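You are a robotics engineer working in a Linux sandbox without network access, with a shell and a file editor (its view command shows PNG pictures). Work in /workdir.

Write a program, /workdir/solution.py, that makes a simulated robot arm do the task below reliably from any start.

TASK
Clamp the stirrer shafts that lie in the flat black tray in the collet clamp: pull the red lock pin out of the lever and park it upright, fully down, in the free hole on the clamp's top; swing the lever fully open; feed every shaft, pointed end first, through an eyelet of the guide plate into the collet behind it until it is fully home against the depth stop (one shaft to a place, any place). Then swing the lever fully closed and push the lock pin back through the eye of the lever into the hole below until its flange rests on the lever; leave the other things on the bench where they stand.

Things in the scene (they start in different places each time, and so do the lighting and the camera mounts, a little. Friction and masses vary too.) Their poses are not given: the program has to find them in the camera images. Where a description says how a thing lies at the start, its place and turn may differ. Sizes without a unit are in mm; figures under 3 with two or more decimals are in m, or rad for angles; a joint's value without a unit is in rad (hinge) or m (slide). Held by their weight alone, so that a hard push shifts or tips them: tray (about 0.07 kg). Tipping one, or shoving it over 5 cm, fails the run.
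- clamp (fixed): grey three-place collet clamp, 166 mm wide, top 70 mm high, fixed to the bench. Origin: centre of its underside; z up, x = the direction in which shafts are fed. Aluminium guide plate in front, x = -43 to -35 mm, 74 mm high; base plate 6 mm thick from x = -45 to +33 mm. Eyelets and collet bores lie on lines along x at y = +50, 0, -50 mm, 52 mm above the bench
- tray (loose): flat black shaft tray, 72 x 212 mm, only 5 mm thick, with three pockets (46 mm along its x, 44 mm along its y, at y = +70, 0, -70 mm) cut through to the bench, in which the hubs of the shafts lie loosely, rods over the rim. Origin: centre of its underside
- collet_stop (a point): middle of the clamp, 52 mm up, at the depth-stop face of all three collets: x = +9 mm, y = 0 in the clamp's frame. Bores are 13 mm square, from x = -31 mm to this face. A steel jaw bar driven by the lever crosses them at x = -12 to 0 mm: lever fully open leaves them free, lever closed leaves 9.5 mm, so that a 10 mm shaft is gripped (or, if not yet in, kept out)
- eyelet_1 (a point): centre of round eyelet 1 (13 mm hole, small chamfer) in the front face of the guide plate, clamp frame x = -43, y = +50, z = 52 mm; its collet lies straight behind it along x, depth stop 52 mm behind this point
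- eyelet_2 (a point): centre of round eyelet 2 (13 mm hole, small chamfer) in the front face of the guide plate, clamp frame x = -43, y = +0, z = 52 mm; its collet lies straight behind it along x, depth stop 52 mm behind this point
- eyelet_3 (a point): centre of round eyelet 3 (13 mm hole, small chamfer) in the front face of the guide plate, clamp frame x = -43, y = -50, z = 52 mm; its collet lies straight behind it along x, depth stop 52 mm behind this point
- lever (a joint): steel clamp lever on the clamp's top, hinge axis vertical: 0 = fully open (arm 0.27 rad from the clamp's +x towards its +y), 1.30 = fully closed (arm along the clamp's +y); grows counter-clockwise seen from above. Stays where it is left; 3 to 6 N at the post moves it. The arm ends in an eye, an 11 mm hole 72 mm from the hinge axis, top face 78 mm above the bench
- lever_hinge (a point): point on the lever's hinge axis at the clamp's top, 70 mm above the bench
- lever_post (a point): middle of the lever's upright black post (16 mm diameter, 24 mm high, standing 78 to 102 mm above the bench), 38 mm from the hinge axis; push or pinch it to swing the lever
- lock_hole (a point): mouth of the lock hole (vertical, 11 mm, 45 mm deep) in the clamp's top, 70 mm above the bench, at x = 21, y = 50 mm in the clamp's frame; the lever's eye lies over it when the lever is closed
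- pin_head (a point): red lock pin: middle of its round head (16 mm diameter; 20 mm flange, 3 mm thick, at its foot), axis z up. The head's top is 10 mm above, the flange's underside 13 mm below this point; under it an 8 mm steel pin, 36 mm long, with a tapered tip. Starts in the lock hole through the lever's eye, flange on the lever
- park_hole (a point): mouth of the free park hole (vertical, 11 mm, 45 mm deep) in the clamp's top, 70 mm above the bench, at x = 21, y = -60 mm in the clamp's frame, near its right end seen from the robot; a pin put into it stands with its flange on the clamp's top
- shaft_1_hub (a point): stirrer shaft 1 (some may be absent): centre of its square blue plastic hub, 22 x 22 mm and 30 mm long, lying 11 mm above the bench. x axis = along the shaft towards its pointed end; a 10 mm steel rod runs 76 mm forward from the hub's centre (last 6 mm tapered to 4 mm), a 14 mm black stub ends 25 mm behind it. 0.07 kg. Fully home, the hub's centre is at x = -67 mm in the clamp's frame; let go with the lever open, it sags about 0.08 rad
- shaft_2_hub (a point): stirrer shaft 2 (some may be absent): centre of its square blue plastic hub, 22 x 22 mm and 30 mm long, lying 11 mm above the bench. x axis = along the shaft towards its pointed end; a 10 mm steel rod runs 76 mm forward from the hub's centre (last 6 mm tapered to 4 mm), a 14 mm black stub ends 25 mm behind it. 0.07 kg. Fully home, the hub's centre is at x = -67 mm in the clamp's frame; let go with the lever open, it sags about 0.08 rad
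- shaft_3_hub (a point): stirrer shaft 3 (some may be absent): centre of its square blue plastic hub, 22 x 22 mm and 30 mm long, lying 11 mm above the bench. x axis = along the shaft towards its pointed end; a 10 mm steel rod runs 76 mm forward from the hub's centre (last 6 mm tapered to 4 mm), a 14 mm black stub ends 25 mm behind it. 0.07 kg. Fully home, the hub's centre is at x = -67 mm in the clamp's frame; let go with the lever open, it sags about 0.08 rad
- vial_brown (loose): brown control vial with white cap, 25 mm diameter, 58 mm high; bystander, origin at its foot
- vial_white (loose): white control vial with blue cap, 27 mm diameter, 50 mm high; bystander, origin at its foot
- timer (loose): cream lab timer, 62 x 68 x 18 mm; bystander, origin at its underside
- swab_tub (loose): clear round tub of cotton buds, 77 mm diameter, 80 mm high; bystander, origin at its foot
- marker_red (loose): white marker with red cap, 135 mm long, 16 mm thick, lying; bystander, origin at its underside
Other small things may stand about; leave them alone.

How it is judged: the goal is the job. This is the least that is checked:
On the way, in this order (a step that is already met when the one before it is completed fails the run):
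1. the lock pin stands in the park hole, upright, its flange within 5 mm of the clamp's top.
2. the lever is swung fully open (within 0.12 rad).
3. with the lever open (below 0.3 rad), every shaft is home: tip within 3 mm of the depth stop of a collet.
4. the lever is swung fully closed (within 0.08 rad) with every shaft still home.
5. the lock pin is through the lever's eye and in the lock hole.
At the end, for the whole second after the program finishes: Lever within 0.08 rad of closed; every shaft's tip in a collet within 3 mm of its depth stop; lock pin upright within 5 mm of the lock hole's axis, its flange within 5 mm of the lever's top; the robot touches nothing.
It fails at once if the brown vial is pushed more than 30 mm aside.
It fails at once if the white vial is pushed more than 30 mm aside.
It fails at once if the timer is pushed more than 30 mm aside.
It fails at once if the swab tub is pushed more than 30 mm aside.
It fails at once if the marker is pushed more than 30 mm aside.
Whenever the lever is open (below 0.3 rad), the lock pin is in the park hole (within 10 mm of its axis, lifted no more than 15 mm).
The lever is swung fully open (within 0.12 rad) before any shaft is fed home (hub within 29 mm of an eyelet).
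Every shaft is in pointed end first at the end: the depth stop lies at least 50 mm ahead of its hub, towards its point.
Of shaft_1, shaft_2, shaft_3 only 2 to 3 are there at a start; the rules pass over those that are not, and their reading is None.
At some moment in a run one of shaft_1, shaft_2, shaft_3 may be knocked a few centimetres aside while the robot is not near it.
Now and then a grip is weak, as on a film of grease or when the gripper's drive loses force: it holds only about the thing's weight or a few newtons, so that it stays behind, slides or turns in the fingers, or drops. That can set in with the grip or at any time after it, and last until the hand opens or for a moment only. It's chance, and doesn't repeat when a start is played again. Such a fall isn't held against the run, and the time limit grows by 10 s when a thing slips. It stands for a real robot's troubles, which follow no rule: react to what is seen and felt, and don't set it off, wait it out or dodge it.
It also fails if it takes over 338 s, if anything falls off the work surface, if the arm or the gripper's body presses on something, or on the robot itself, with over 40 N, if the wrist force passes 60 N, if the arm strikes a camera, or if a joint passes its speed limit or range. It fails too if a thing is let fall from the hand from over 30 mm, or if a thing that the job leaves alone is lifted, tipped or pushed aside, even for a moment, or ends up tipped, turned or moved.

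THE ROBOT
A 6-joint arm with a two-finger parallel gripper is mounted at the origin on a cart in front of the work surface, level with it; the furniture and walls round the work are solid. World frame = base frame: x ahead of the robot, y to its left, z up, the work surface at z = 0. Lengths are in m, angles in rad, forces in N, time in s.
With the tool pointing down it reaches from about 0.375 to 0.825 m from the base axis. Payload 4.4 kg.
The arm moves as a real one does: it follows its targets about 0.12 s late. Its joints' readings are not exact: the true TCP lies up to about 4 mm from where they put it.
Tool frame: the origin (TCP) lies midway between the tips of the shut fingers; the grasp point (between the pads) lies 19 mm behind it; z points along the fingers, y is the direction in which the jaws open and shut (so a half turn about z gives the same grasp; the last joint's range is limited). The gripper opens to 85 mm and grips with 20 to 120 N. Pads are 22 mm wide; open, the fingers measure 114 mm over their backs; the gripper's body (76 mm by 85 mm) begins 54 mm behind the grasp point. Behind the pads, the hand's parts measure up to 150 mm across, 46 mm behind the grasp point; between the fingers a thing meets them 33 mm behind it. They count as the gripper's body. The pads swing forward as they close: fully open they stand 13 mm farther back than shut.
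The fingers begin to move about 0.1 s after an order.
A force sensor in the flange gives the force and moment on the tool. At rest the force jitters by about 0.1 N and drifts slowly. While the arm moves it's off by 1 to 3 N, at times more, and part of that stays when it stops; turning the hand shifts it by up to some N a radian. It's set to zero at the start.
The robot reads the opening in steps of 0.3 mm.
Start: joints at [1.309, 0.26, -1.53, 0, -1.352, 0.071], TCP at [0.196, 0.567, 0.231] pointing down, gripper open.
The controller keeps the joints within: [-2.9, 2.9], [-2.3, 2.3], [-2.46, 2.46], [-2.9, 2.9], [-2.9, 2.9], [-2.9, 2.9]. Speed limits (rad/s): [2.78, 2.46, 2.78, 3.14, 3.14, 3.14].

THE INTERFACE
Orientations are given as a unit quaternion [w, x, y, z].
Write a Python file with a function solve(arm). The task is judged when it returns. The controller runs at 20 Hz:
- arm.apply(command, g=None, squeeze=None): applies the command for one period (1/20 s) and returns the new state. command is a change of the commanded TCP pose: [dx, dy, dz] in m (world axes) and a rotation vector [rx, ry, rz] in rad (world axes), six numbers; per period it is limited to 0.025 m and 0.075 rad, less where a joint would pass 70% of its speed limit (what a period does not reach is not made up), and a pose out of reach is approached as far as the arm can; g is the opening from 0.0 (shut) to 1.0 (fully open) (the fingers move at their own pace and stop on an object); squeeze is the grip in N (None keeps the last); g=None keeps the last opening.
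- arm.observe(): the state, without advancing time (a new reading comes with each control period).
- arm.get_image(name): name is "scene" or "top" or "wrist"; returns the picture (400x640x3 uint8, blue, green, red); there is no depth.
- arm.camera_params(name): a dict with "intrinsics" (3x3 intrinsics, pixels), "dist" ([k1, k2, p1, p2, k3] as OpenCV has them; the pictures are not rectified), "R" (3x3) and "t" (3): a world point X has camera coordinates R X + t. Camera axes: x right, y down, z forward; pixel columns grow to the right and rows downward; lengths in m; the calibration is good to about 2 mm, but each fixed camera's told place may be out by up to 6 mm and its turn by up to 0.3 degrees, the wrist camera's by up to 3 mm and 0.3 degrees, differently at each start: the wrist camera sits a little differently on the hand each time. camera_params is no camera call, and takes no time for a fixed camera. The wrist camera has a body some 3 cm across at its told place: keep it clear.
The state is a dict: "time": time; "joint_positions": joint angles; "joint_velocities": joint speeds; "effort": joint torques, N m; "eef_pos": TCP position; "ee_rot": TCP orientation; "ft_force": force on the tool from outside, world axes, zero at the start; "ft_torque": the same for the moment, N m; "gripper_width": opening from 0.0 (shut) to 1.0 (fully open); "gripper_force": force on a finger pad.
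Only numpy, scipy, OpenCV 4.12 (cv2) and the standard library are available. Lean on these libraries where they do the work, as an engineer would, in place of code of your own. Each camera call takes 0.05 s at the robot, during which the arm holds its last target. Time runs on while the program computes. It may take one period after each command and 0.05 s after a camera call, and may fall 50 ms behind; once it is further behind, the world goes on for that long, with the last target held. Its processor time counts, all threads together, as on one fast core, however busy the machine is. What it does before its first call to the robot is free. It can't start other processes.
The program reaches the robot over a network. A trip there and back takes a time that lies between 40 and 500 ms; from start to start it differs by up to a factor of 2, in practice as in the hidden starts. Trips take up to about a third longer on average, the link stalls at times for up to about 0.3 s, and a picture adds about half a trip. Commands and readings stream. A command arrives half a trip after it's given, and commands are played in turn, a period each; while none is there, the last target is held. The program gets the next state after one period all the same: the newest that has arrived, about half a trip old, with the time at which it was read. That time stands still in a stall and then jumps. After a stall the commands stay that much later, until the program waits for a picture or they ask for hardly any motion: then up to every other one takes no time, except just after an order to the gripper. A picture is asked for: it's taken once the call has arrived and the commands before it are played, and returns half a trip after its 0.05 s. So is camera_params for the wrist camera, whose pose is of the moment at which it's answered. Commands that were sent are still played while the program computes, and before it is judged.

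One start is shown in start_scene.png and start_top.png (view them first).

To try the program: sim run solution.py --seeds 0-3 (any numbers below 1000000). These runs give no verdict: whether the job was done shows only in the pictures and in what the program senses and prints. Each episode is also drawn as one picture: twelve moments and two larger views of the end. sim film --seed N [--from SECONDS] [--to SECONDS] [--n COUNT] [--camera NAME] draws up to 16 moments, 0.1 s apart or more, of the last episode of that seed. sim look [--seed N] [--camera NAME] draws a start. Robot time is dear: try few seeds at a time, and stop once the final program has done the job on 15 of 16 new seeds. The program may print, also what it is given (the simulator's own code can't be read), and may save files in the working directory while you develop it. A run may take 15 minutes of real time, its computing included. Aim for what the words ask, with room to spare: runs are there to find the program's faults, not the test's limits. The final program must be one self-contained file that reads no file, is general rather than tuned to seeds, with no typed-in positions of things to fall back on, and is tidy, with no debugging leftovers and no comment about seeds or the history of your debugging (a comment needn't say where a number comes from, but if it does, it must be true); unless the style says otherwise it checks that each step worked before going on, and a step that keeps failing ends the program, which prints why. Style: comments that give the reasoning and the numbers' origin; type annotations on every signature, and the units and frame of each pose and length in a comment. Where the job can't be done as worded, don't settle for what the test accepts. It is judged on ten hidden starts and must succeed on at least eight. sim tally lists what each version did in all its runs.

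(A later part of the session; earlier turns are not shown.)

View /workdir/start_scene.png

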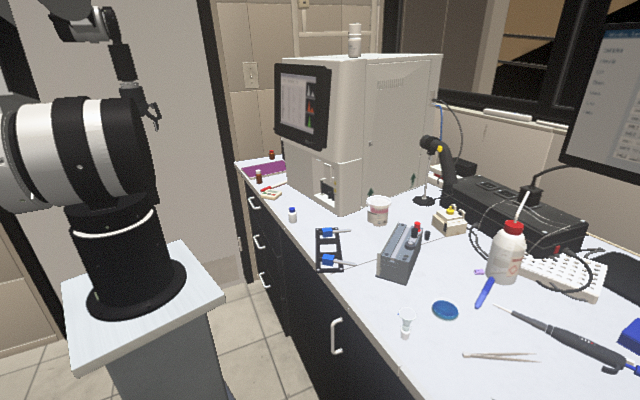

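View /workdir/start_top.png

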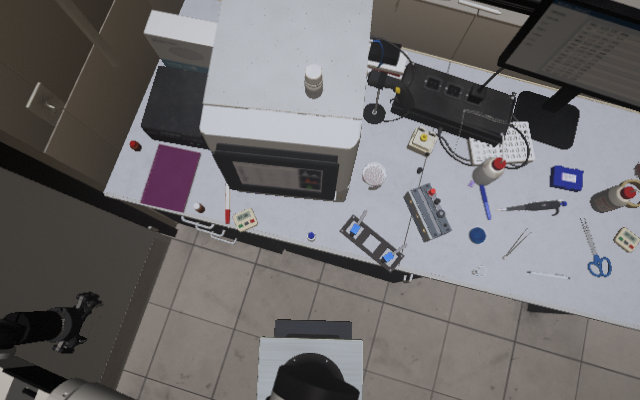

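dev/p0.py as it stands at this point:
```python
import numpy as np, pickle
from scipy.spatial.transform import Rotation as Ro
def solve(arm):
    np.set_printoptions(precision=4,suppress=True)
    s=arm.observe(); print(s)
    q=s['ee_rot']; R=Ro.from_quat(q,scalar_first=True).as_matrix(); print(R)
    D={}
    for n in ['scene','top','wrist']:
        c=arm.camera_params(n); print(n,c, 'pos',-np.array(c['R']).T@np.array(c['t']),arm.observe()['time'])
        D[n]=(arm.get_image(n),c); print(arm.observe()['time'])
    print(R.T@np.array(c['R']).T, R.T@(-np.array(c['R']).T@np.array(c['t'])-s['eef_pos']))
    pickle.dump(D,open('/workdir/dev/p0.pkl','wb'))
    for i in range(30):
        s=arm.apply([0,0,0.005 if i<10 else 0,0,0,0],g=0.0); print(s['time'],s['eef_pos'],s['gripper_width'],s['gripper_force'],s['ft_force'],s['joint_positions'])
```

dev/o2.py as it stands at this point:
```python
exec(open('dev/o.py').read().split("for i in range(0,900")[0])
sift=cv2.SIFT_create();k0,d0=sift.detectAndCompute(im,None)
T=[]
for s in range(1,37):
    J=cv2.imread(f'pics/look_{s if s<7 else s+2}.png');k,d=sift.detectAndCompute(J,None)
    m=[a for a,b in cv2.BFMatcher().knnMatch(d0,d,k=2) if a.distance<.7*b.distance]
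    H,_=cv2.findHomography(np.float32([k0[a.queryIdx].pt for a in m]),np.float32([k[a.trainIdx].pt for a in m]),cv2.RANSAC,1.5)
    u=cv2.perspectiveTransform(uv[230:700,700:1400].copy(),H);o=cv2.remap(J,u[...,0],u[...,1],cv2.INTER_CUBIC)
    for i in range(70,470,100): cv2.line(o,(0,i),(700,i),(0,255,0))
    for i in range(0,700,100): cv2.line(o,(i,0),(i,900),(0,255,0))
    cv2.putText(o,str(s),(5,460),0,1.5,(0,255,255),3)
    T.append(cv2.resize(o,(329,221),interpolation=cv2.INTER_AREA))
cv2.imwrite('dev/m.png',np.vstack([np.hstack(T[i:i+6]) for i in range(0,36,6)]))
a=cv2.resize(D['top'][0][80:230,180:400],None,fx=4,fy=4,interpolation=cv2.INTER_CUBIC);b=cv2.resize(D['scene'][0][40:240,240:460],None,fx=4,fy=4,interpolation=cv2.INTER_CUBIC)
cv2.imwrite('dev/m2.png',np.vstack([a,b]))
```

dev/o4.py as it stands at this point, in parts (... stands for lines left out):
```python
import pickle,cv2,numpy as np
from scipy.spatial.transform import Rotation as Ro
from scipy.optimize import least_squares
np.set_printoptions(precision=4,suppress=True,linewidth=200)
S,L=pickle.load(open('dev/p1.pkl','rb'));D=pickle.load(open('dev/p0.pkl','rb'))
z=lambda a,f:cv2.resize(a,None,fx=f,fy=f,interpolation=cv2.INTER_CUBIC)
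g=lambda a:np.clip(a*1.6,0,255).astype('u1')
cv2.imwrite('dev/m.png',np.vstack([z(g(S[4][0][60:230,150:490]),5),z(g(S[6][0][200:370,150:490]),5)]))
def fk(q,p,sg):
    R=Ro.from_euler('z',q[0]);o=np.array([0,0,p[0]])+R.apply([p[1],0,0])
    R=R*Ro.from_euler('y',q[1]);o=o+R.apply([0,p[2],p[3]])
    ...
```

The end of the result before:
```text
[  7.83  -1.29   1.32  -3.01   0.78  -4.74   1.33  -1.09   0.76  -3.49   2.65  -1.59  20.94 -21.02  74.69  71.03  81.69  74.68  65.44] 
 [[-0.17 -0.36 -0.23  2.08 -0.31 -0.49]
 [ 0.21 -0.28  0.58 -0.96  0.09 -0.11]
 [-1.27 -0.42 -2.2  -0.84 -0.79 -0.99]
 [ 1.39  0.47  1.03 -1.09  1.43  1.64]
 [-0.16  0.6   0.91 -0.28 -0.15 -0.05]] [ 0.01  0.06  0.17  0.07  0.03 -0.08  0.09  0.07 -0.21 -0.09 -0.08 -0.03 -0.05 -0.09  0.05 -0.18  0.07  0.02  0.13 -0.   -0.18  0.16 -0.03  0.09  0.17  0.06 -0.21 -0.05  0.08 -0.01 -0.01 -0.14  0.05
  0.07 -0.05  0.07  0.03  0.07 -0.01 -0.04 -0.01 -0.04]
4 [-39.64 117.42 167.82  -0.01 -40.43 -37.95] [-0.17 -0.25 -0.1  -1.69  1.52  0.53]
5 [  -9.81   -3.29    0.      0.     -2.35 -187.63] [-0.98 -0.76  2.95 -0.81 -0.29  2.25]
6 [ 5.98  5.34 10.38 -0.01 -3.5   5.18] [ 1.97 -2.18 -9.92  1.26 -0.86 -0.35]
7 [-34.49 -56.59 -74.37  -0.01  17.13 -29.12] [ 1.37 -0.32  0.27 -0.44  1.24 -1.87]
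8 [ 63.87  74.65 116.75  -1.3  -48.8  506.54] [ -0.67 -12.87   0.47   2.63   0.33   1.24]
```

```bash
cd /workdir; cat > dev/a_geom.py <<'E'
"""Clamp the stirrer shafts in the collet clamp.

Order of work: park the lock pin, open the lever, feed the shafts, close the lever, lock it.
The top camera only says roughly where things are. Every pose that is acted on comes from
fitting the thing's edges to a wrist picture, and the force sensor takes up what error is left.

Conventions: lengths in m, angles in rad, forces in N, times in s, picture positions in px.
A Pose is a 4x4 matrix from a thing's own frame to the world frame, unless its comment names
another frame. Sizes come from the task's description unless a comment says otherwise.
"""
from dataclasses import dataclass
from itertools import product
from typing import Any, Callable, Iterable, Optional

import cv2
import numpy as np
from numpy.linalg import inv, norm
from numpy.typing import ArrayLike
from scipy.optimize import least_squares
from scipy.spatial.transform import Rotation

Array = np.ndarray
Pose = np.ndarray
MM = 1e-3
X, Y, Z = np.eye(3)

# Clamp frame, m. The hinge lies 72 mm (hinge to eye) from the lock hole, along -y.
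LOCK_HOLE = np.array([21, 50, 78]) * MM  # at the top of the closed lever's eye
PARK_HOLE = np.array([21, -60, 70]) * MM
HINGE = np.array([21, -22, 70]) * MM
POST_RADIUS = 38 * MM
PLATE_X = -43 * MM
HOME_X = -67 * MM
BORE_Z = 52 * MM
PLACES = (50 * MM, 0.0, -50 * MM)  # y of the collets
LEVER_ZERO = 0.27  # rad from the clamp's +x to the open lever's arm
LEVER_CLOSED = 1.30

# Shaft frame (origin: the hub's centre, x to the point) and pin frame (origin: the centre
# of the flange's underside, z up), m.
HUB_HALF = np.array([15, 11, 11]) * MM
TIP = 76 * MM
PIN_LENGTH = 36 * MM

PERIOD = 0.05
FULL_GAP = 85 * MM


class Failure(Exception):
    """A step has failed for good; the message says which and why."""


# ---------------------------------------------------------------- geometry

def pose(xyz: ArrayLike = (0, 0, 0), yaw: float = 0.0, pitch: float = 0.0,
         roll: float = 0.0) -> Pose:
    """Pose at xyz (m), turned about z, the new y and the new x. Positive pitch lowers +x."""
    result = twist(0, yaw * Z) @ twist(0, pitch * Y) @ twist(0, roll * X)
    result[:3, 3] = xyz
    return result


def twist(xyz: ArrayLike, rotvec: Array) -> Pose:
    """Pose from a position (m) and a rotation vector (rad)."""
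    result = np.eye(4)
    result[:3, :3] = cv2.Rodrigues(np.array(rotvec, float))[0]
    result[:3, 3] = xyz
    return result


def shifted(frame: Pose, offset: ArrayLike) -> Pose:
    """The pose moved by offset (m, axes of the frame it is given in)."""
    result = frame.copy()
    result[:3, 3] += offset
    return result


def carry(frame: Pose, points: ArrayLike) -> Array:
    """Points (m) of a thing's own frame, expressed in the frame its pose is given in."""
    return np.asarray(points) @ frame[:3, :3].T + frame[:3, 3]


def difference(start: Pose, end: Pose) -> Array:
    """Shift (m) and rotation vector (rad) from start to end, world axes."""
    turn = Rotation.from_matrix(end[:3, :3] @ start[:3, :3].T).as_rotvec()
    return np.r_[end[:3, 3] - start[:3, 3], turn]


def advanced(start: Pose, change: Array) -> Pose:
    """The inverse of difference()."""
    result = shifted(start, change[:3])
    result[:3, :3] = twist(0, change[3:])[:3, :3] @ start[:3, :3]
    return result


def heading(frame: Pose) -> float:
    """Direction of the pose's x axis seen from above, rad."""
    return float(np.arctan2(frame[1, 0], frame[0, 0]))


def droop(frame: Pose) -> float:
    """Angle of the pose's x axis below the horizontal, rad."""
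    return float(-np.arcsin(np.clip(frame[2, 0], -1, 1)))


def wrapped(angle: float) -> float:
    """The same angle within -pi to pi."""
    return (angle + np.pi) % (2 * np.pi) - np.pi


def unit(vectors: Array) -> Array:
    """Vectors scaled to length one along the last axis."""
    return vectors / np.maximum(norm(vectors, axis=-1, keepdims=True), 1e-12)


DOWN = pose(roll=np.pi)  # turns a z-up frame into a tool frame: fingers down, camera at +x


E
cat > dev/b_vis.py <<'E'
# ---------------------------------------------------------------- pictures

@dataclass
class View:
    """A picture and the geometry it was taken with."""
    image: Array
    intrinsics: Array
    distortion: Array
    camera: Pose
    tool: Optional[Pose] = None  # given where the fingers can hide things
    gap: float = FULL_GAP  # between the pads, m

    def __post_init__(self) -> None:
        self.smooth = cv2.GaussianBlur(self.image.astype(np.float32), (0, 0), 0.6)

    def project(self, points: Array) -> Array:
        """Pixels of world points (m). Written out since the Jacobian that cv2.projectPoints
        always computes costs robot time; the lenses have radial distortion only."""
        local = carry(inv(self.camera), points)
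        flat = local[..., :2] / np.maximum(local[..., 2:], 0.01)
        r2 = np.minimum((flat ** 2).sum(-1, keepdims=True), 4.0)
        k1, k2, _, _, k3 = self.distortion
        flat = flat * (1 + r2 * (k1 + r2 * (k2 + r2 * k3)))
        return flat * np.diag(self.intrinsics)[:2] + self.intrinsics[:2, 2]

    def locate(self, pixels: ArrayLike, height: float) -> Array:
        """World points (m) at which the pixels' rays reach the given world height (m)."""
        flat = cv2.undistortPoints(np.array(pixels, float).reshape(-1, 1, 2),
                                   self.intrinsics, self.distortion)[:, 0]
        rays = np.c_[flat, np.ones(len(flat))] @ self.camera[:3, :3].T
        return self.camera[:3, 3] + rays * (height - self.camera[2, 3]) / rays[:, 2:]

    def sample(self, pixels: Array) -> Array:
        """Colours at a two-dimensional array of pixel positions."""
        return cv2.remap(self.smooth, pixels.astype(np.float32), None, cv2.INTER_CUBIC,
                         borderMode=cv2.BORDER_REPLICATE)

    def sees(self, points: Array) -> Array:
        """Which world points (m) lie in the picture and are not hidden by the hand."""
        pixels = self.project(points)
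        seen = ((pixels > 4) & (pixels < np.array(self.image.shape[1::-1]) - 5)).all(-1)
        if self.tool is None:
            return seen
        # Each line of sight is tested where it enters the fingers' slab (tool frame,
        # |x| < 11 mm) and where it ends or leaves it. Finger sizes are from wrist pictures.
        local, eye = carry(inv(self.tool), points), carry(inv(self.tool), self.camera[:3, 3])
        tips = -13 * MM * (self.gap / FULL_GAP) ** 2
        for x in (11 * MM, np.maximum(local[:, :1], -11 * MM)):
            at = eye + (local - eye) * (eye[0] - x) / np.maximum(eye[0] - local[:, :1], MM)
            side = np.abs(at[:, 1]) - self.gap / 2
            finger = (side > 0.7 * MM) & (side < 14 * MM) & (at[:, 2] < tips)
            knuckle = (side > 14 * MM) & (at[:, 2] < tips - 25 * MM)
            seen &= ~((finger | knuckle | (at[:, 2] < -45 * MM)) & (local[:, 0] < 11 * MM))
        return seen

    def blobs(self, colour: tuple[int, int], height: float) -> list[tuple[Array, float]]:
        """Patches of a colour (hue, tolerance; OpenCV's 0 to 180 scale), as their centre
        (world, m) and area (m^2) if they lay at the given world height (m)."""
        mask = has_colour(self.image, colour).astype(np.uint8)
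        found = []
        for contour in cv2.findContours(mask, cv2.RETR_EXTERNAL, cv2.CHAIN_APPROX_SIMPLE)[0]:
            if cv2.contourArea(contour) >= 12:
                moments = cv2.moments(np.float32(self.locate(contour, height)[:, :2] / MM))
                centre = np.array([moments["m10"], moments["m01"]]) / moments["m00"] * MM
                found.append((np.r_[centre, height], moments["m00"] * MM ** 2))
        return found


# Hue and tolerance, read from pictures.
RED = (0, 8)
BLUE = (108, 6)


def has_colour(image: Array, colour: tuple[int, int]) -> Array:
    """Mask of the well-saturated pixels of that hue."""
    hsv = cv2.cvtColor(np.clip(image, 0, 255).astype(np.uint8), cv2.COLOR_BGR2HSV)
    off = np.abs((hsv[..., 0].astype(np.int16) - colour[0] + 90) % 180 - 90)
    return (off <= colour[1]) & (hsv[..., 1] > 105) & (hsv[..., 2] > 35)


# An outline gives a thing's visible edges for a camera position, both in the thing's own
# frame: one row per sample, holding a point (m) and the edge's direction there.
Outline = Callable[[Array], Array]


def line(start: ArrayLike, end: ArrayLike, count: int) -> Array:
    """Samples of a straight edge (ends in m), short of its corners."""
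    points = np.linspace(start, end, count + 2)[1:-1]
    return np.c_[points, np.tile(unit(np.subtract(end, start)), (count, 1))]


def circle(centre: ArrayLike, radius: float, count: int = 24) -> Array:
    """Samples of a circle (m) about z."""
    angle = np.linspace(0, 2 * np.pi, count, endpoint=False)
    out = np.c_[np.cos(angle), np.sin(angle), 0 * angle]
    return np.c_[centre + radius * out, np.cross(Z, out)]


def flanks(eye: Array, start: Array, end: Array, radii: tuple[float, float], count: int) -> Array:
    """Both silhouette lines of a cylinder or blunt cone as seen from eye (all m)."""
    side = unit(np.cross(end - start, eye - start))
    return np.vstack([line(start + s * radii[0] * side, end + s * radii[1] * side, count)
                      for s in (-1, 1)])


def unhidden(edges: Array, eye: Array, inside: Callable[[Array], Array]) -> Array:
    """The edge samples whose line of sight does not pass through a solid part."""
    steps = np.arange(1, 45, 1.5)[:, None, None] * MM
    return edges[~inside(edges[:, :3] + steps * unit(eye - edges[:, :3])).any(0)]


# Clamp frame, m: the tops of the four screw heads, measured from wrist pictures.
SCREWS = np.array([(x, y, 71) for x in (-21, 21) for y in (-75, 75)]) * MM
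SCREW_RADIUS = 4.45 * MM


def clamp_outline(eye: Array) -> Array:
    """The screw heads: wide apart, of good contrast, and alike from every side."""
    return np.vstack([circle(screw, SCREW_RADIUS) for screw in SCREWS])


def shaft_outline(eye: Array) -> Array:
    """The hub's edges, the rod's flanks and its point."""
    edges = []
    for along, a, b in ((0, 1, 2), (1, 2, 0), (2, 0, 1)):
        for sign_a, sign_b in product((-1, 1), repeat=2):
            middle = np.zeros(3)
            middle[[a, b]] = sign_a * HUB_HALF[a], sign_b * HUB_HALF[b]
            facing = unit(eye - middle)[[a, b]] * (sign_a, sign_b)
            # An inner edge next to a face seen nearly edge-on merges with the silhouette.
            if facing.max() > 0 and not 0 < facing.min() < 0.1:
                half = np.eye(3)[along] * HUB_HALF
                edges.append(line(middle - half, middle + half, 12))
    hub = unhidden(np.vstack(edges), eye, lambda p: (
        (norm(p[..., 1:], axis=-1) < np.where(p[..., 0] > 0, 5.5, 7.5) * MM)
        & (p[..., 0] > -25 * MM)))
    taper = (TIP - 6 * MM) * X
    across = unit(np.cross(X, eye)) * 2 * MM
    rod = np.vstack([flanks(eye, 16 * MM * X, taper, (5 * MM, 5 * MM), 16),
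                     flanks(eye, taper, TIP * X, (5 * MM, 2 * MM), 4),
                     line(TIP * X - across, TIP * X + across, 3)])
    return np.vstack([hub, unhidden(rod, eye, lambda p: (np.abs(p) < HUB_HALF).all(-1))])


def pin_outline(eye: Array) -> Array:
    """The rims of head and flange, and the flanks of head and shank."""
    top, flange, taper = 23 * MM * Z, 3 * MM * Z, (5 * MM - PIN_LENGTH) * Z
    edges = np.vstack([circle(top, 8 * MM), circle(flange, 10 * MM),
                       flanks(eye, flange, top, (8 * MM, 8 * MM), 4),
                       flanks(eye, 0 * Z, taper, (4 * MM, 4 * MM), 10)])
    return unhidden(edges, eye, lambda p: (
        (norm(p[..., :2], axis=-1) < np.where(p[..., 2] > flange[2], 7.8, 9.8) * MM)
        & (p[..., 2] > 0) & (p[..., 2] < top[2])))


def pin_head_outline(eye: Array) -> Array:
    """What shows of the pin while it stands in a hole."""
    edges = pin_outline(eye)
    return edges[edges[:, 2] > 0]


def pads_outline(eye: Array) -> Array:
    """The grey side faces of the fully open pads (tool frame), measured from wrist pictures."""
    edges = []
    for side in (-1, 1):
        corners = np.array([(11, side * y, z) for y, z in PADC]) * MM
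        edges += [line(corners[i - 1], corners[i], 6) for i in range(4)]
    return np.vstack(edges)

PADC = ((44.3, -16.5), (49.4, -16.5), (49.6, -49.8), (44.5, -49.8))


def edge_pixels(view: View, outline: Outline, frame: Pose) -> tuple[Array, Array, Array]:
    """Visible edge samples of a thing: points (own frame, m), pixels and picture normals."""
    edges = outline(carry(inv(frame), view.camera[:3, 3]))
    edges = edges[view.sees(carry(frame, edges[:, :3]))]
    pixels = view.project(carry(frame, edges[:, :3]))
    along = unit(view.project(carry(frame, edges[:, :3] + 0.1 * MM * edges[:, 3:])) - pixels)
    return edges[:, :3], pixels, along[:, ::-1] * (1, -1)


def edge_offsets(view: View, pixels: Array, normals: Array, reach: float) -> tuple[Array, Array]:
    """Distance (px) along each normal to the best edge within reach, and a 0 to 1 weight."""
    offsets = np.arange(-reach - 0.75, reach + 0.76, 0.125)
    colours = view.sample(pixels[:, None] + offsets[:, None] * normals[:, None])
    slope, offsets = norm(colours[:, 8:] - colours[:, :-8], axis=-1), offsets[6:-6]
    peak = np.all([slope[:, 2:-2] >= np.roll(slope, k, 1)[:, 2:-2] for k in (-2, -1, 1, 2)], 0)
    slope = slope[:, 2:-2] * peak
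    # The root keeps a strong neighbouring edge from always beating a fainter, closer one.
    best = (np.sqrt(slope) * np.exp(-0.5 * (offsets / reach) ** 2)).argmax(1)
    return offsets[best], np.clip((slope[np.arange(len(best)), best] - 4) / 8, 0, 1)


def fit(views: list[View], outline: Outline, guess: Pose, spread: ArrayLike,
        reaches: Iterable[float] = (6, 4, 3, 2, 2)) -> tuple[Pose, float]:
    """Slide a thing's outline onto the pictures' edges; return its pose and the share of the
    outline that found an edge. spread is the guess's standard deviation in the thing's own
    frame (3 x m, 3 x rad); reaches are the search ranges (px) of the successive rounds."""
    spread, state, share = np.array(spread), np.zeros(6), 0.0

    def posed(at: Array) -> Pose:
        return guess @ twist(at[:3] * spread[:3], at[3:] * spread[3:])

    for reach in reaches:
        rows = []
        for view in views:
            points, pixels, normals = edge_pixels(view, outline, posed(state))
            if len(points) < 12:
                continue
            slopes = [((view.project(carry(posed(state + step), points)) - pixels)
                       * normals).sum(1) / 0.01 for step in 0.01 * np.eye(6)]
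            rows.append(np.column_stack([*slopes, *edge_offsets(view, pixels, normals, reach)]))
        if not rows:
            return guess, 0.0
        table = np.vstack(rows)
        jacobian, offsets, strength = table[:, :6], table[:, 6], table[:, 7]
        # Reweighted least squares with a Cauchy loss, so that wrong matches count for little.
        step = np.zeros(6)
        for scale in reach * np.array([1, 0.5, 0.3, 0.25, 0.25]):
            weights = 6 * strength / (1 + ((offsets - jacobian @ step) / scale) ** 2)
            step = np.linalg.solve(jacobian.T * weights @ jacobian + np.eye(6),
                                   jacobian.T @ (weights * offsets) - state)
        state = state + step
        share = float(np.mean(strength * (np.abs(offsets - jacobian @ step) < 0.9)))
    return posed(state), share


def find_clamp_roughly(top: View) -> Pose:
    """The clamp's pose from the top picture: at which red spot, and turned which way, does a
    sketch of it (grey block, black post, bright bench around) correlate best?"""
    x, y = np.meshgrid(np.arange(-70, 55, 3.0), np.arange(-104, 105, 3.0))
    block = (x > -45) & (x < 33) & (np.abs(y) < 83)
    post = np.hypot(x - 21, y - 16) < 8
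    sketch = np.float32(1 - 0.5 * block - 0.6 * post)
    points = np.dstack([x, y, 55 + 35 * post]) * MM
    best, best_score = None, 0.4
    for centre, area in top.blobs(RED, 0.09):
        if not 80 < area / MM ** 2 < 700 or norm(centre[:2]) > 0.9:
            continue
        for yaw in np.arange(-np.pi, np.pi, 0.05):
            clamp = pose(centre * (1, 1, 0), yaw) @ pose(-LOCK_HOLE * (1, 1, 0))
            grey = top.sample(top.project(carry(clamp, points))).mean(-1)
            score = cv2.matchTemplate(grey, sketch, cv2.TM_CCOEFF_NORMED)[0, 0]
            if score > best_score:
                best, best_score = clamp, score
    if best is None:
        raise Failure("the clamp with its red pin is not in the top picture")
    return best


def find_clamp(view: View, rough: Pose) -> tuple[Pose, float]:
    """The clamp's pose and the fit's share, given a guess within 20 mm and 0.25 rad."""
    # Look straight down on the clamp's top, 1 mm to a cell, and rate each cell as a dark disc.
    x, y = np.meshgrid(np.arange(-70, 71), np.arange(-110, 111))
    plane = np.dstack([x * MM, y * MM, np.full(x.shape, SCREWS[0, 2])])
    grey = view.sample(view.project(carry(rough, plane))).mean(-1)
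    disc = np.float32(np.clip(np.hypot(*np.mgrid[-6:7, -6:7]) - 4, 0, 1))
    rating = cv2.dilate(cv2.matchTemplate(grey, disc, cv2.TM_CCOEFF_NORMED), np.ones((3, 3)))
    middle = np.array(rating.shape[::-1]) // 2
    options = []
    for yaw in np.arange(-0.25, 0.251, 0.01):
        cells = np.rint(carry(pose(yaw=yaw), SCREWS)[:, :2] / MM).astype(int) + middle
        total = sum(rating[v - 20:v + 21, u - 20:u + 21] for u, v in cells)
        _, score, _, (u, v) = cv2.minMaxLoc(total)
        options.append((score, (u - 20) * MM, (v - 20) * MM, yaw))
    _, dx, dy, yaw = max(options)
    return fit([view], clamp_outline, rough @ pose((dx, dy, 0), yaw),
               (3 * MM, 3 * MM, 3 * MM, 0.002, 0.002, 0.03))


E
cat > dev/x_exp.py <<'E'
import pickle
def solve(arm):
    np.set_printoptions(precision=2,suppress=True,linewidth=200)
    def tp(s): return twist(s['eef_pos'],Rotation.from_quat(s['ee_rot'],scalar_first=True).as_rotvec())
    def cp(c):
        M=np.eye(4);M[:3,:3]=c['R'];M[:3,3]=c['t'];return inv(M)
    P=[tp(arm.observe())];L=[];S=[]
    w=arm.camera_params('wrist');mount=inv(tp(arm.observe()))@cp(w)
    c=arm.camera_params('top');top=View(arm.get_image('top'),c['intrinsics'],c['dist'],cp(c))
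    C=find_clamp_roughly(top);print(C[:3,3]*1e3,heading(C))
    def step(T):
        s=arm.apply(difference(P[0],T));P[0]=T;L.append((T,s))
    def move(T,v=.08):
        T0=P[0];d=difference(T0,T);n=int(max(norm(d[:3])/v,norm(d[3:])/.6,.8)*20)
        for i in range(1,n+1):
            u=i/n;step(advanced(T0,d*u**3*(10-15*u+6*u*u)))
    def snap(n=16):
        for i in range(n): step(P[0])
        s0=arm.observe();im=arm.get_image('wrist');s=arm.observe();S.append((im,s0,s,P[0]))
    snap(2)
    move(pose([.42*np.cos(1.2),.42*np.sin(1.2),.25],1.2)@DOWN,.15)
    for i in range(1,61):
        a=1.2-1.65*(.5-.5*np.cos(np.pi*i/60));step(pose([.42*np.cos(a),.42*np.sin(a),.25],a)@DOWN)
    snap()
    A=C@pose((-.04,0,.125))@DOWN
    move(A);snap();snap(20);snap(20)
    for d in [X,-X,Y,-Y,Z]:
        move(shifted(A,C[:3,:3]@d*.015));move(A);snap()
    for k in range(1,4): move(shifted(A,C[:3,0]*.001*k));snap()
    move(C@pose((-.04,0,.15))@DOWN);snap()
    move(C@pose((-.04,-.02,.14),roll=.3)@DOWN);snap()
    move(C@pose((-.03,-.03,.135),.8)@DOWN);snap()
    move(C@pose((0,-.04,.14),1.57)@DOWN);snap()
    move(C@pose((0.02,-.04,.14),1.57)@DOWN);snap()
    move(C@pose((-.03,0.02,.135),-.7)@DOWN);snap()
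    pickle.dump((S,L,w,mount,C,top.image,c),open('/workdir/dev/e%d.pkl'%round(C[0,3]*1e4),'wb'))
E
cat dev/a_geom.py dev/b_vis.py dev/x_exp.py > dev/run.py; sim run dev/run.py --seeds 0-2; ls dev
```

```text
seed 0: stopped at 9.17 s: the arm or the gripper's body pressed on something with over 40 N (gripper body/arm wrist3 on analyzer_c2) (9.17 s, 0.22 s of it while the program computed)
  peaks (forces smoothed over 0.04 s; joint_speed as a share of its limit): {'wrist_N': 60.02, 'joint_speed': 0.33}
  printed:
    [668.3  -20.88   0.  ] 1.1584073464101916
seed 1: ran (52.41 s, 0.23 s of it while the program computed)
  peaks (forces smoothed over 0.04 s; joint_speed as a share of its limit): {'wrist_N': 1.1, 'joint_speed': 0.38}
  printed:
    [ 591.27 -288.32    0.  ] -1.0915926535898004
seed 2: stopped at 9.67 s: the arm or the gripper's body pressed on something with over 40 N (gripper body/arm wrist3 on analyzer_c2) (9.67 s, 0.19 s of it while the program computed)
  peaks (forces smoothed over 0.04 s; joint_speed as a share of its limit): {'wrist_N': 62.92, 'joint_speed': 0.33}
  printed:
    [672.74 -13.1    0.  ] 1.2084073464101914
seed 0 drawn, picture: /workdir/pics/film_6_0.png
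seed 1 drawn, picture: /workdir/pics/film_6_1.png
seed 2 drawn, picture: /workdir/pics/film_6_2.png
3 run
a_geom.py
b_vis.py
ba.py
ba2.py
e5913.pkl
m.png
m2.png
o.py
o2.py
o3.py
o4.py
p0.pkl
p0.py
p1.pkl
p1.py
run.py
x_exp.py
```

```bash
cd /workdir; cat > dev/t1.py <<'E'
exec(open('dev/a_geom.py').read()+open('dev/b_vis.py').read())
import pickle
np.set_printoptions(precision=2,suppress=True,linewidth=200)
c=pickle.load(open('dev/p0.pkl','rb'))['top'][1]
x, y = np.meshgrid(np.arange(-70, 55, 3.0), np.arange(-104, 105, 3.0))
block = (x > -45) & (x < 33) & (np.abs(y) < 83);post = np.hypot(x - 21, y - 16) < 8
sketch = np.float32(1 - 0.5 * block - 0.6 * post);points = np.dstack([x, y, 55 + 35 * post]) * MM
for s in range(1,37):
    top=View(cv2.imread(f'pics/look_{s if s<7 else s+2}.png'),c['intrinsics'],c['dist'],inv(twist(c['t'],cv2.Rodrigues(c['R'])[0])))
    o=[]
    for centre, area in top.blobs(RED, 0.09):
        if not 80 < area / MM ** 2 < 700 or norm(centre[:2]) > 0.9: continue
        r=[]
        for yaw in np.arange(-np.pi, np.pi, 0.05):
            clamp = pose(centre * (1, 1, 0), yaw) @ pose(-LOCK_HOLE * (1, 1, 0))
            grey = top.sample(top.project(carry(clamp, points))).mean(-1)
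            r.append((cv2.matchTemplate(grey, sketch, cv2.TM_CCOEFF_NORMED)[0, 0],yaw,np.percentile(grey[~block],25)/np.percentile(grey[~block],90)))
        o.append(np.r_[centre[:2],area*1e6,max(r)])
    print(s,*o)
S,L,w,mount,C,ti,c=pickle.load(open('dev/e5913.pkl','rb'))
def tp(s): return twist(s['eef_pos'],Rotation.from_quat(s['ee_rot'],scalar_first=True).as_rotvec())
for k in (0,1,2):
    T,q=fit([View(S[k][0],w['intrinsics'],w['dist'],mount)],pads_outline,np.eye(4),[.002]*3+[.003]*3,(10,8,6,4,2,2));print(difference(np.eye(4),T)*1e3,q)
print(mount[:3,3]*1e3,w['intrinsics'].ravel(),w['dist'])
mount=inv(T)@mount;C1=None
for im,s0,s,P in S[2:]:
    v=View(im,w['intrinsics'],w['dist'],tp(s)@mount,tp(s));T,q=find_clamp(v,C)
    if C1 is None:C1=T;print(difference(C,T)*1e3)
    print(difference(np.eye(4),inv(C1)@T)*1e3,round(q,2),'moved',(s['eef_pos']-s0['eef_pos'])@C1[:3,:3]*1e3,'err',(s['eef_pos']-P[:3,3])@C1[:3,:3]*1e3,s['ft_force'])
t0=S[2][2]['time']
for T,s in L[::2]:
    if t0-2.2<s['time']<t0+3: print(round(s['time'],2),(s['eef_pos']-S[2][3][:3,3])*1e3)
E
python3 dev/t1.py
```

```text
1 [  0.57   0.31 434.72   0.11  -1.04   0.63] [  0.65   0.05 210.53   0.51   1.26   0.13] [  0.68  -0.27 279.5    0.57  -1.14   0.66]
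2 [  0.53   0.28 379.69   0.25  -0.34   0.62] [  0.61  -0.38 271.31   0.51  -1.49   0.74] [  0.65   0.04 180.59   0.49   1.26   0.13]
3 [  0.54   0.27 381.36   0.19  -0.39   0.57] [  0.59  -0.39 269.04   0.54  -1.29   0.72] [  0.64   0.03 165.61   0.51   1.26   0.15]
4 [  0.48   0.29 408.58   0.24  -0.49   0.64] [  0.6   -0.31 292.75   0.51  -1.44   0.73] [  0.61   0.05 163.19   0.5    1.31   0.12]
5 [  0.51   0.28 394.89   0.3   -0.29   0.65] [  0.62  -0.31 252.1    0.61  -1.34   0.78] [  0.63   0.04 189.21   0.5    1.21   0.15]
6 [  0.55   0.29 412.42   0.23  -0.59   0.65] [  0.62  -0.29 232.65   0.6   -1.39   0.82]
7 [  0.54   0.31 396.28   0.21  -0.29   0.66] [  0.63  -0.29 311.3    0.55  -1.44   0.69] [  0.65   0.05 166.12   0.5    1.21   0.14]
8 [  0.5    0.28 384.8    0.2   -0.54   0.6 ] [  0.63   0.04 222.83   0.5    1.26   0.14] [  0.65  -0.31 295.57   0.48  -1.09   0.7 ]
9 [  0.58   0.29 404.31   0.11  -1.29   0.65] [  0.6   -0.31 254.51   0.59  -1.24   0.78] [  0.65   0.01 166.     0.49   1.11   0.14]
10 [  0.49   0.29 363.75   0.25  -0.39   0.61] [  0.63  -0.33 253.66   0.6   -1.34   0.76]
11 [  0.51   0.32 441.63   0.23  -1.39   0.63] [  0.59  -0.37 258.45   0.48  -1.54   0.68] [  0.62   0.03 164.26   0.48   0.11   0.36]
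12 [  0.56   0.31 366.64   0.12  -0.79   0.64] [  0.57  -0.32 250.84   0.54  -1.44   0.83] [  0.64   0.04 140.92   0.51   1.21   0.14]
13 [  0.54   0.26 381.76   0.27  -0.49   0.65] [  0.64  -0.3  264.84   0.48  -1.39   0.75]
14 [  0.55   0.3  369.27   0.12   1.76   0.5 ] [  0.63   0.04 280.8    0.5    1.16   0.15] [  0.64  -0.29 283.13   0.52  -1.19   0.68]
15 [  0.55   0.31 416.79   0.22  -0.59   0.66] [  0.6   -0.33 244.67   0.54  -1.59   0.74]
16 [  0.55   0.27 374.31   0.24  -0.49   0.64] [  0.63  -0.32 253.17   0.55  -1.29   0.74] [  0.65   0.03 146.53   0.49   1.21   0.14]
17 [  0.55   0.3  397.12   0.2   -0.59   0.64] [  0.61  -0.34 275.35   0.5   -1.39   0.7 ]
18 [  0.56  -0.36 259.7    0.61  -1.54   0.77] [  0.57   0.3  435.67   0.12  -0.79   0.56] [  0.65   0.02 214.69   0.51   1.21   0.16]
19 [  0.52   0.28 392.66   0.25  -0.44   0.64] [  0.61  -0.34 255.53   0.57  -1.49   0.76]
20 [  0.52   0.29 414.92   0.26  -0.54   0.57] [  0.6   -0.29 245.21   0.59  -1.29   0.83] [  0.64   0.05 179.64   0.55   1.21   0.21]
21 [  0.52   0.29 355.1    0.24  -0.39   0.68] [  0.61  -0.34 265.09   0.61  -1.49   0.75]
22 [  0.58   0.28 379.65   0.25   1.91   0.18] [  0.62   0.03 153.97   0.53   1.26   0.15] [  0.62  -0.29 276.69   0.56  -1.24   0.82]
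23 [  0.54   0.33 420.02   0.06  -0.89   0.58] [  0.64   0.06 243.4    0.53   1.31   0.17] [  0.65  -0.33 295.71   0.55  -1.24   0.82]
24 [  0.55   0.26 378.14   0.25  -0.39   0.68] [  0.59  -0.38 282.48   0.5   -1.34   0.72] [  0.65   0.03 122.2    0.48   1.16   0.18]
25 [  0.51   0.29 376.56   0.23  -0.49   0.62] [  0.66  -0.29 266.47   0.56  -1.29   0.77]
26 [  0.54   0.28 391.63   0.26  -0.44   0.68] [  0.61  -0.33 289.12   0.58  -1.24   0.77] [  0.64   0.04 116.7    0.5    1.16   0.23]
27 [  0.55   0.3  337.29   0.24  -0.59   0.59] [  0.61  -0.28 250.98   0.63  -1.39   0.84] [  0.65   0.05 122.26   0.51   1.21   0.14]
28 [  0.5    0.3  402.56   0.28  -0.44   0.6 ] [  0.63  -0.27 281.88   0.53  -1.04   0.73] [  0.64   0.06 121.55   0.48   0.21   0.34]
29 [  0.52   0.27 377.95   0.22  -0.44   0.63] [  0.62   0.03 211.93   0.52   1.21   0.16] [  0.63  -0.28 287.52   0.58  -1.39   0.79]
30 [  0.55   0.26 331.48   0.24  -0.49   0.6 ] [  0.6   -0.37 260.32   0.52  -1.34   0.74]
31 [  0.51   0.28 395.68   0.27  -0.54   0.6 ] [  0.64  -0.35 284.44   0.51  -1.29   0.71]
32 [  0.53   0.32 390.05   0.08  -0.49   0.65] [  0.63   0.05 116.22   0.5    1.26   0.14] [  0.67  -0.26 277.39   0.55  -1.29   0.75]
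33 [  0.53   0.25 384.13   0.27  -0.69   0.63] [  0.54  -0.38 276.75   0.58  -1.54   0.75] [  0.61   0.02 125.     0.52   1.11   0.14]
34 [  0.56   0.31 381.88   0.12  -0.94   0.68] [  0.62  -0.3  252.48   0.56  -1.19   0.78]
35 [  0.52   0.28 355.15   0.25  -0.39   0.66] [  0.61  -0.27 236.29   0.59  -1.09   0.8 ]
36 [  0.53   0.28 412.27   0.26  -0.59   0.65] [  0.62  -0.33 271.35   0.56  -1.39   0.75]
[ 1.36  1.54 -7.   -6.23 -8.55  9.74] 0.6041666666666666
[ 1.64  1.13 -5.94 -1.38 -3.31 -0.53] 0.5416666666666666
[ 1.64  1.05 -5.91 -0.8  -3.97 -1.41] 0.5042684525251389
[  69.96    3.92 -142.43] [355.51   0.   321.23   0.   355.51 200.59   0.     0.     1.  ] [0.01 0.   0.   0.   0.  ]
[ 9.87 -6.95 -5.77  0.13 -0.09 62.88]
[-0.  0.  0.  0. -0. -0.] 1.0 moved [-0.29 -0.23 -1.04] err [-0.1  -0.47 -0.  ] [-11.34   6.91   0.07]
[0.14 0.17 0.45 0.28 0.   0.39] 1.0 moved [0. 0. 0.] err [0.17 0.7  0.75] [-11.33   6.7    0.01]
[0.13 0.15 0.44 0.08 0.19 0.27] 1.0 moved [-0. -0. -0.] err [0.17 0.7  0.75] [-11.28   6.7    0.2 ]
[0.17 0.15 0.54 0.22 0.16 0.48] 1.0 moved [ 0.06  0.05 -0.  ] err [0.34 0.43 1.7 ] [-11.79   6.54   0.17]
[0.08 0.12 0.45 0.25 0.25 0.29] 1.0 moved [-0.05 -0.04 -0.  ] err [-0.9   0.01 -0.89] [-11.24   6.39   0.07]
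[ 0.13  0.13  0.27  0.38 -0.33  0.27] 1.0 moved [ 0.02  0.02 -0.18] err [0.37 0.48 1.89] [-11.74   6.68   0.41]
[ 0.13  0.12  0.51  0.16  0.11 -0.14] 1.0 moved [-0.07 -0.06  0.03] err [-0.83  0.09 -0.82] [-11.52   6.74  -0.13]
[ 0.13  0.12  0.42  0.08 -0.02  0.44] 1.0 moved [0.04 0.03 0.  ] err [-0.67  0.22 -0.54] [-11.43   6.95   0.36]
[ 0.3   0.29 -0.09  0.71 -0.07  0.7 ] 1.0 moved [ 0.74  0.6  -0.31] err [-0.27  0.84  0.49] [-10.85   7.07  -0.27]
[0.16 0.15 0.49 0.22 0.37 0.15] 1.0 moved [-0.43 -0.35 -0.  ] err [ 0.07 -0.1   0.43] [-11.55   6.84   0.19]
[ 0.44 -0.33  0.43 -0.    0.43 -0.54] 1.0 moved [-0.3  -1.15 -1.13] err [-0.45 -0.01  0.33] [-11.73   6.68   0.57]
[-0.35 -0.11 -0.8   0.34  0.47  0.4 ] 1.0 moved [-0.47 -0.31 -1.83] err [-0.2   0.55  0.65] [-11.5    6.75  -0.05]
[ 0.97  0.55  2.1  -1.8   0.42 -0.85] 0.75 moved [ 0.41 -1.02 -1.19] err [0.33 0.49 0.89] [-12.37   6.19  -1.76]
[-1.03 -2.49  0.67 -0.25  0.26  1.35] 1.0 moved [-0.12  0.45  0.29] err [-0.5   0.03 -0.49] [-9.89  1.52  0.33]
[ 0.06 -5.23  0.34  0.67 -0.05  0.02] 1.0 moved [ 0.09 -0.16 -0.  ] err [0.09 0.14 0.73] [-4.68 -1.34  0.21]
[ 0.38 -4.76  1.11  0.7   0.24  0.43] 1.0 moved [0.27 0.72 1.96] err [-0.04  0.4   0.97] [-5.36 -1.24  0.41]
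[ 2.51  1.    0.59 -0.77 -0.82  0.23] 0.97 moved [ 0.08 -0.05 -0.01] err [-0.18  0.29  0.74] [-9.52 11.18  0.88]
9.0 [-75.05  27.31  46.65]
9.1 [-63.58  23.16  39.  ]
9.2 [-52.7   19.22  31.73]
9.28 [-44.2   16.14  26.07]
9.4 [-33.37  12.23  18.88]
9.5 [-25.15   9.25  13.84]
9.6 [-17.92   6.64  10.18]
9.71 [-11.44   4.29   7.29]
9.82 [-6.56  2.53  4.95]
9.91 [-3.69  1.49  3.25]
10.01 [-1.71  0.65  1.87]
10.11 [-0.7  -0.07  1.14]
10.22 [-0.21 -0.25  0.97]
10.29 [-0.12 -0.28  1.03]
10.38 [-0.12 -0.28  1.03]
10.52 [-0.12 -0.28  1.03]
10.62 [-0.12 -0.28  1.03]
11.17 [-0.46 -0.16 -0.01]
11.29 [-0.46 -0.16 -0.01]
11.39 [-0.11 -0.01  0.21]
11.49 [0.56 0.16 0.67]
11.57 [0.68 0.22 0.75]
11.62 [0.69 0.22 0.75]
11.78 [0.69 0.22 0.75]
11.89 [0.69 0.22 0.75]
12.0 [0.68 0.22 0.75]
12.08 [0.69 0.22 0.75]
12.62 [0.69 0.22 0.75]
12.74 [0.69 0.22 0.75]
12.81 [0.69 0.22 0.75]
12.91 [0.69 0.22 0.75]
13.05 [0.69 0.22 0.75]
13.16 [0.68 0.22 0.75]
13.26 [0.69 0.22 0.75]
13.36 [0.69 0.22 0.75]
13.43 [0.69 0.22 0.75]
13.54 [0.69 0.22 0.75]
```

```bash
cd /workdir; cat > dev/t2.py <<'E'
exec(open('dev/a_geom.py').read()+open('dev/b_vis.py').read())
import pickle
np.set_printoptions(precision=2,suppress=True,linewidth=200)
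def tp(s): return twist(s['eef_pos'],Rotation.from_quat(s['ee_rot'],scalar_first=True).as_rotvec())
S,L,w,mount,C,ti,c=pickle.load(open('dev/e5913.pkl','rb'))
S0,_=pickle.load(open('dev/p1.pkl','rb'))
out=[]
for data,C in (([(s[0],tp(s[2])) for s in [S[4]]+S[-6:]],C),([(s[0],tp(s[2])) for s in (S0[4],S0[5],S0[8])],pose((.55,-.363,0),-1.44))):
    ob=[]
    for im,t in data:
        v=View(im,w['intrinsics'],w['dist'],t@mount,t);T,q=find_clamp(v,C);T,q=fit([v],clamp_outline,T,[.003]*3+[.03]*3)
        p,px,n=edge_pixels(v,clamp_outline,T);o,st=edge_offsets(v,px,n,2);print(q,len(p),np.median(o),o.std());ob.append((v,t,p,px+n*o[:,None],n))
    for ff in (1e3,.1):
        def res(x):
            r=[]
            for v,t,p,px,n in ob:
                v.camera=t@advanced(mount,x[6:12]*1e-3);q=v.project(carry(advanced(T,x[:6]*1e-3),p));q=q+(q-[321,200])*x[12]*1e-3;r.append(((q-px)*n).sum(1))
            return np.concatenate(r+[x[2:12]*.3,[x[12]*ff]])
        r=least_squares(res,np.zeros(13),loss='soft_l1');print(r.x,r.fun.std(),advanced(T,r.x[:6]*1e-3)[:3,3]*1e3)
        if ff>1: M=advanced(mount,r.x[6:12]*1e-3)
    v=ob[0][0];v.camera=M
    U,V=np.meshgrid(np.r_[-60:-30:.033333,30:60:.033333],np.arange(-10,-55,-.05))
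    o=(255*(np.clip(v.sample(v.project(np.dstack([11+0*U,U,V])*MM)),0,255)/255)**.6).astype('u1');o[::100,::3]=(0,255,0);o[::3,::150]=(0,255,0);out.append(o)
cv2.imwrite('dev/m.png',np.vstack(out))
E
python3 dev/t2.py
```

View /workdir/dev/m.png

```text
1.0 96 -0.25 0.21265057981868335
1.0 96 -0.125 0.19262033463778486
0.7916666666666666 96 -0.125 0.4942636985786422
1.0 80 -0.1875 0.23217719526258387
1.0 79 -0.125 0.2266251462171244
1.0 79 -0.125 0.22571744648239095
0.9583333333333334 96 -0.125 0.3272454315687828
[-1.66 -0.7  -3.01  5.17 -0.87  0.5   0.21  1.54  2.62  0.94  5.3  -0.55 -0.  ] 0.5817606582242882 [ 600.48 -298.95   -2.36]
[ -1.67  -0.65  -2.74   6.49  -0.74   0.48  -0.56   1.52   4.95   0.83   5.72  -0.62 -13.46] 0.5787514281845968 [ 600.47 -298.9    -2.09]
1.0 96 -0.125 0.20982538623420507
1.0 96 -0.125 0.23776483771902765
1.0 48 0.0 0.13621559198564606
[ 1.33 -0.38 -1.17  0.77  1.83  7.98  1.33 -1.3  -0.87  0.69  1.88 -9.37  0.  ] 0.38090439208094956 [ 549.79 -362.63    1.68]
[ 1.34 -0.38 -1.57  0.73  1.61  7.95  1.59 -1.31 -1.24  0.67  1.68 -9.35  4.02] 0.37926957112927656 [ 549.81 -362.63    1.28]
```

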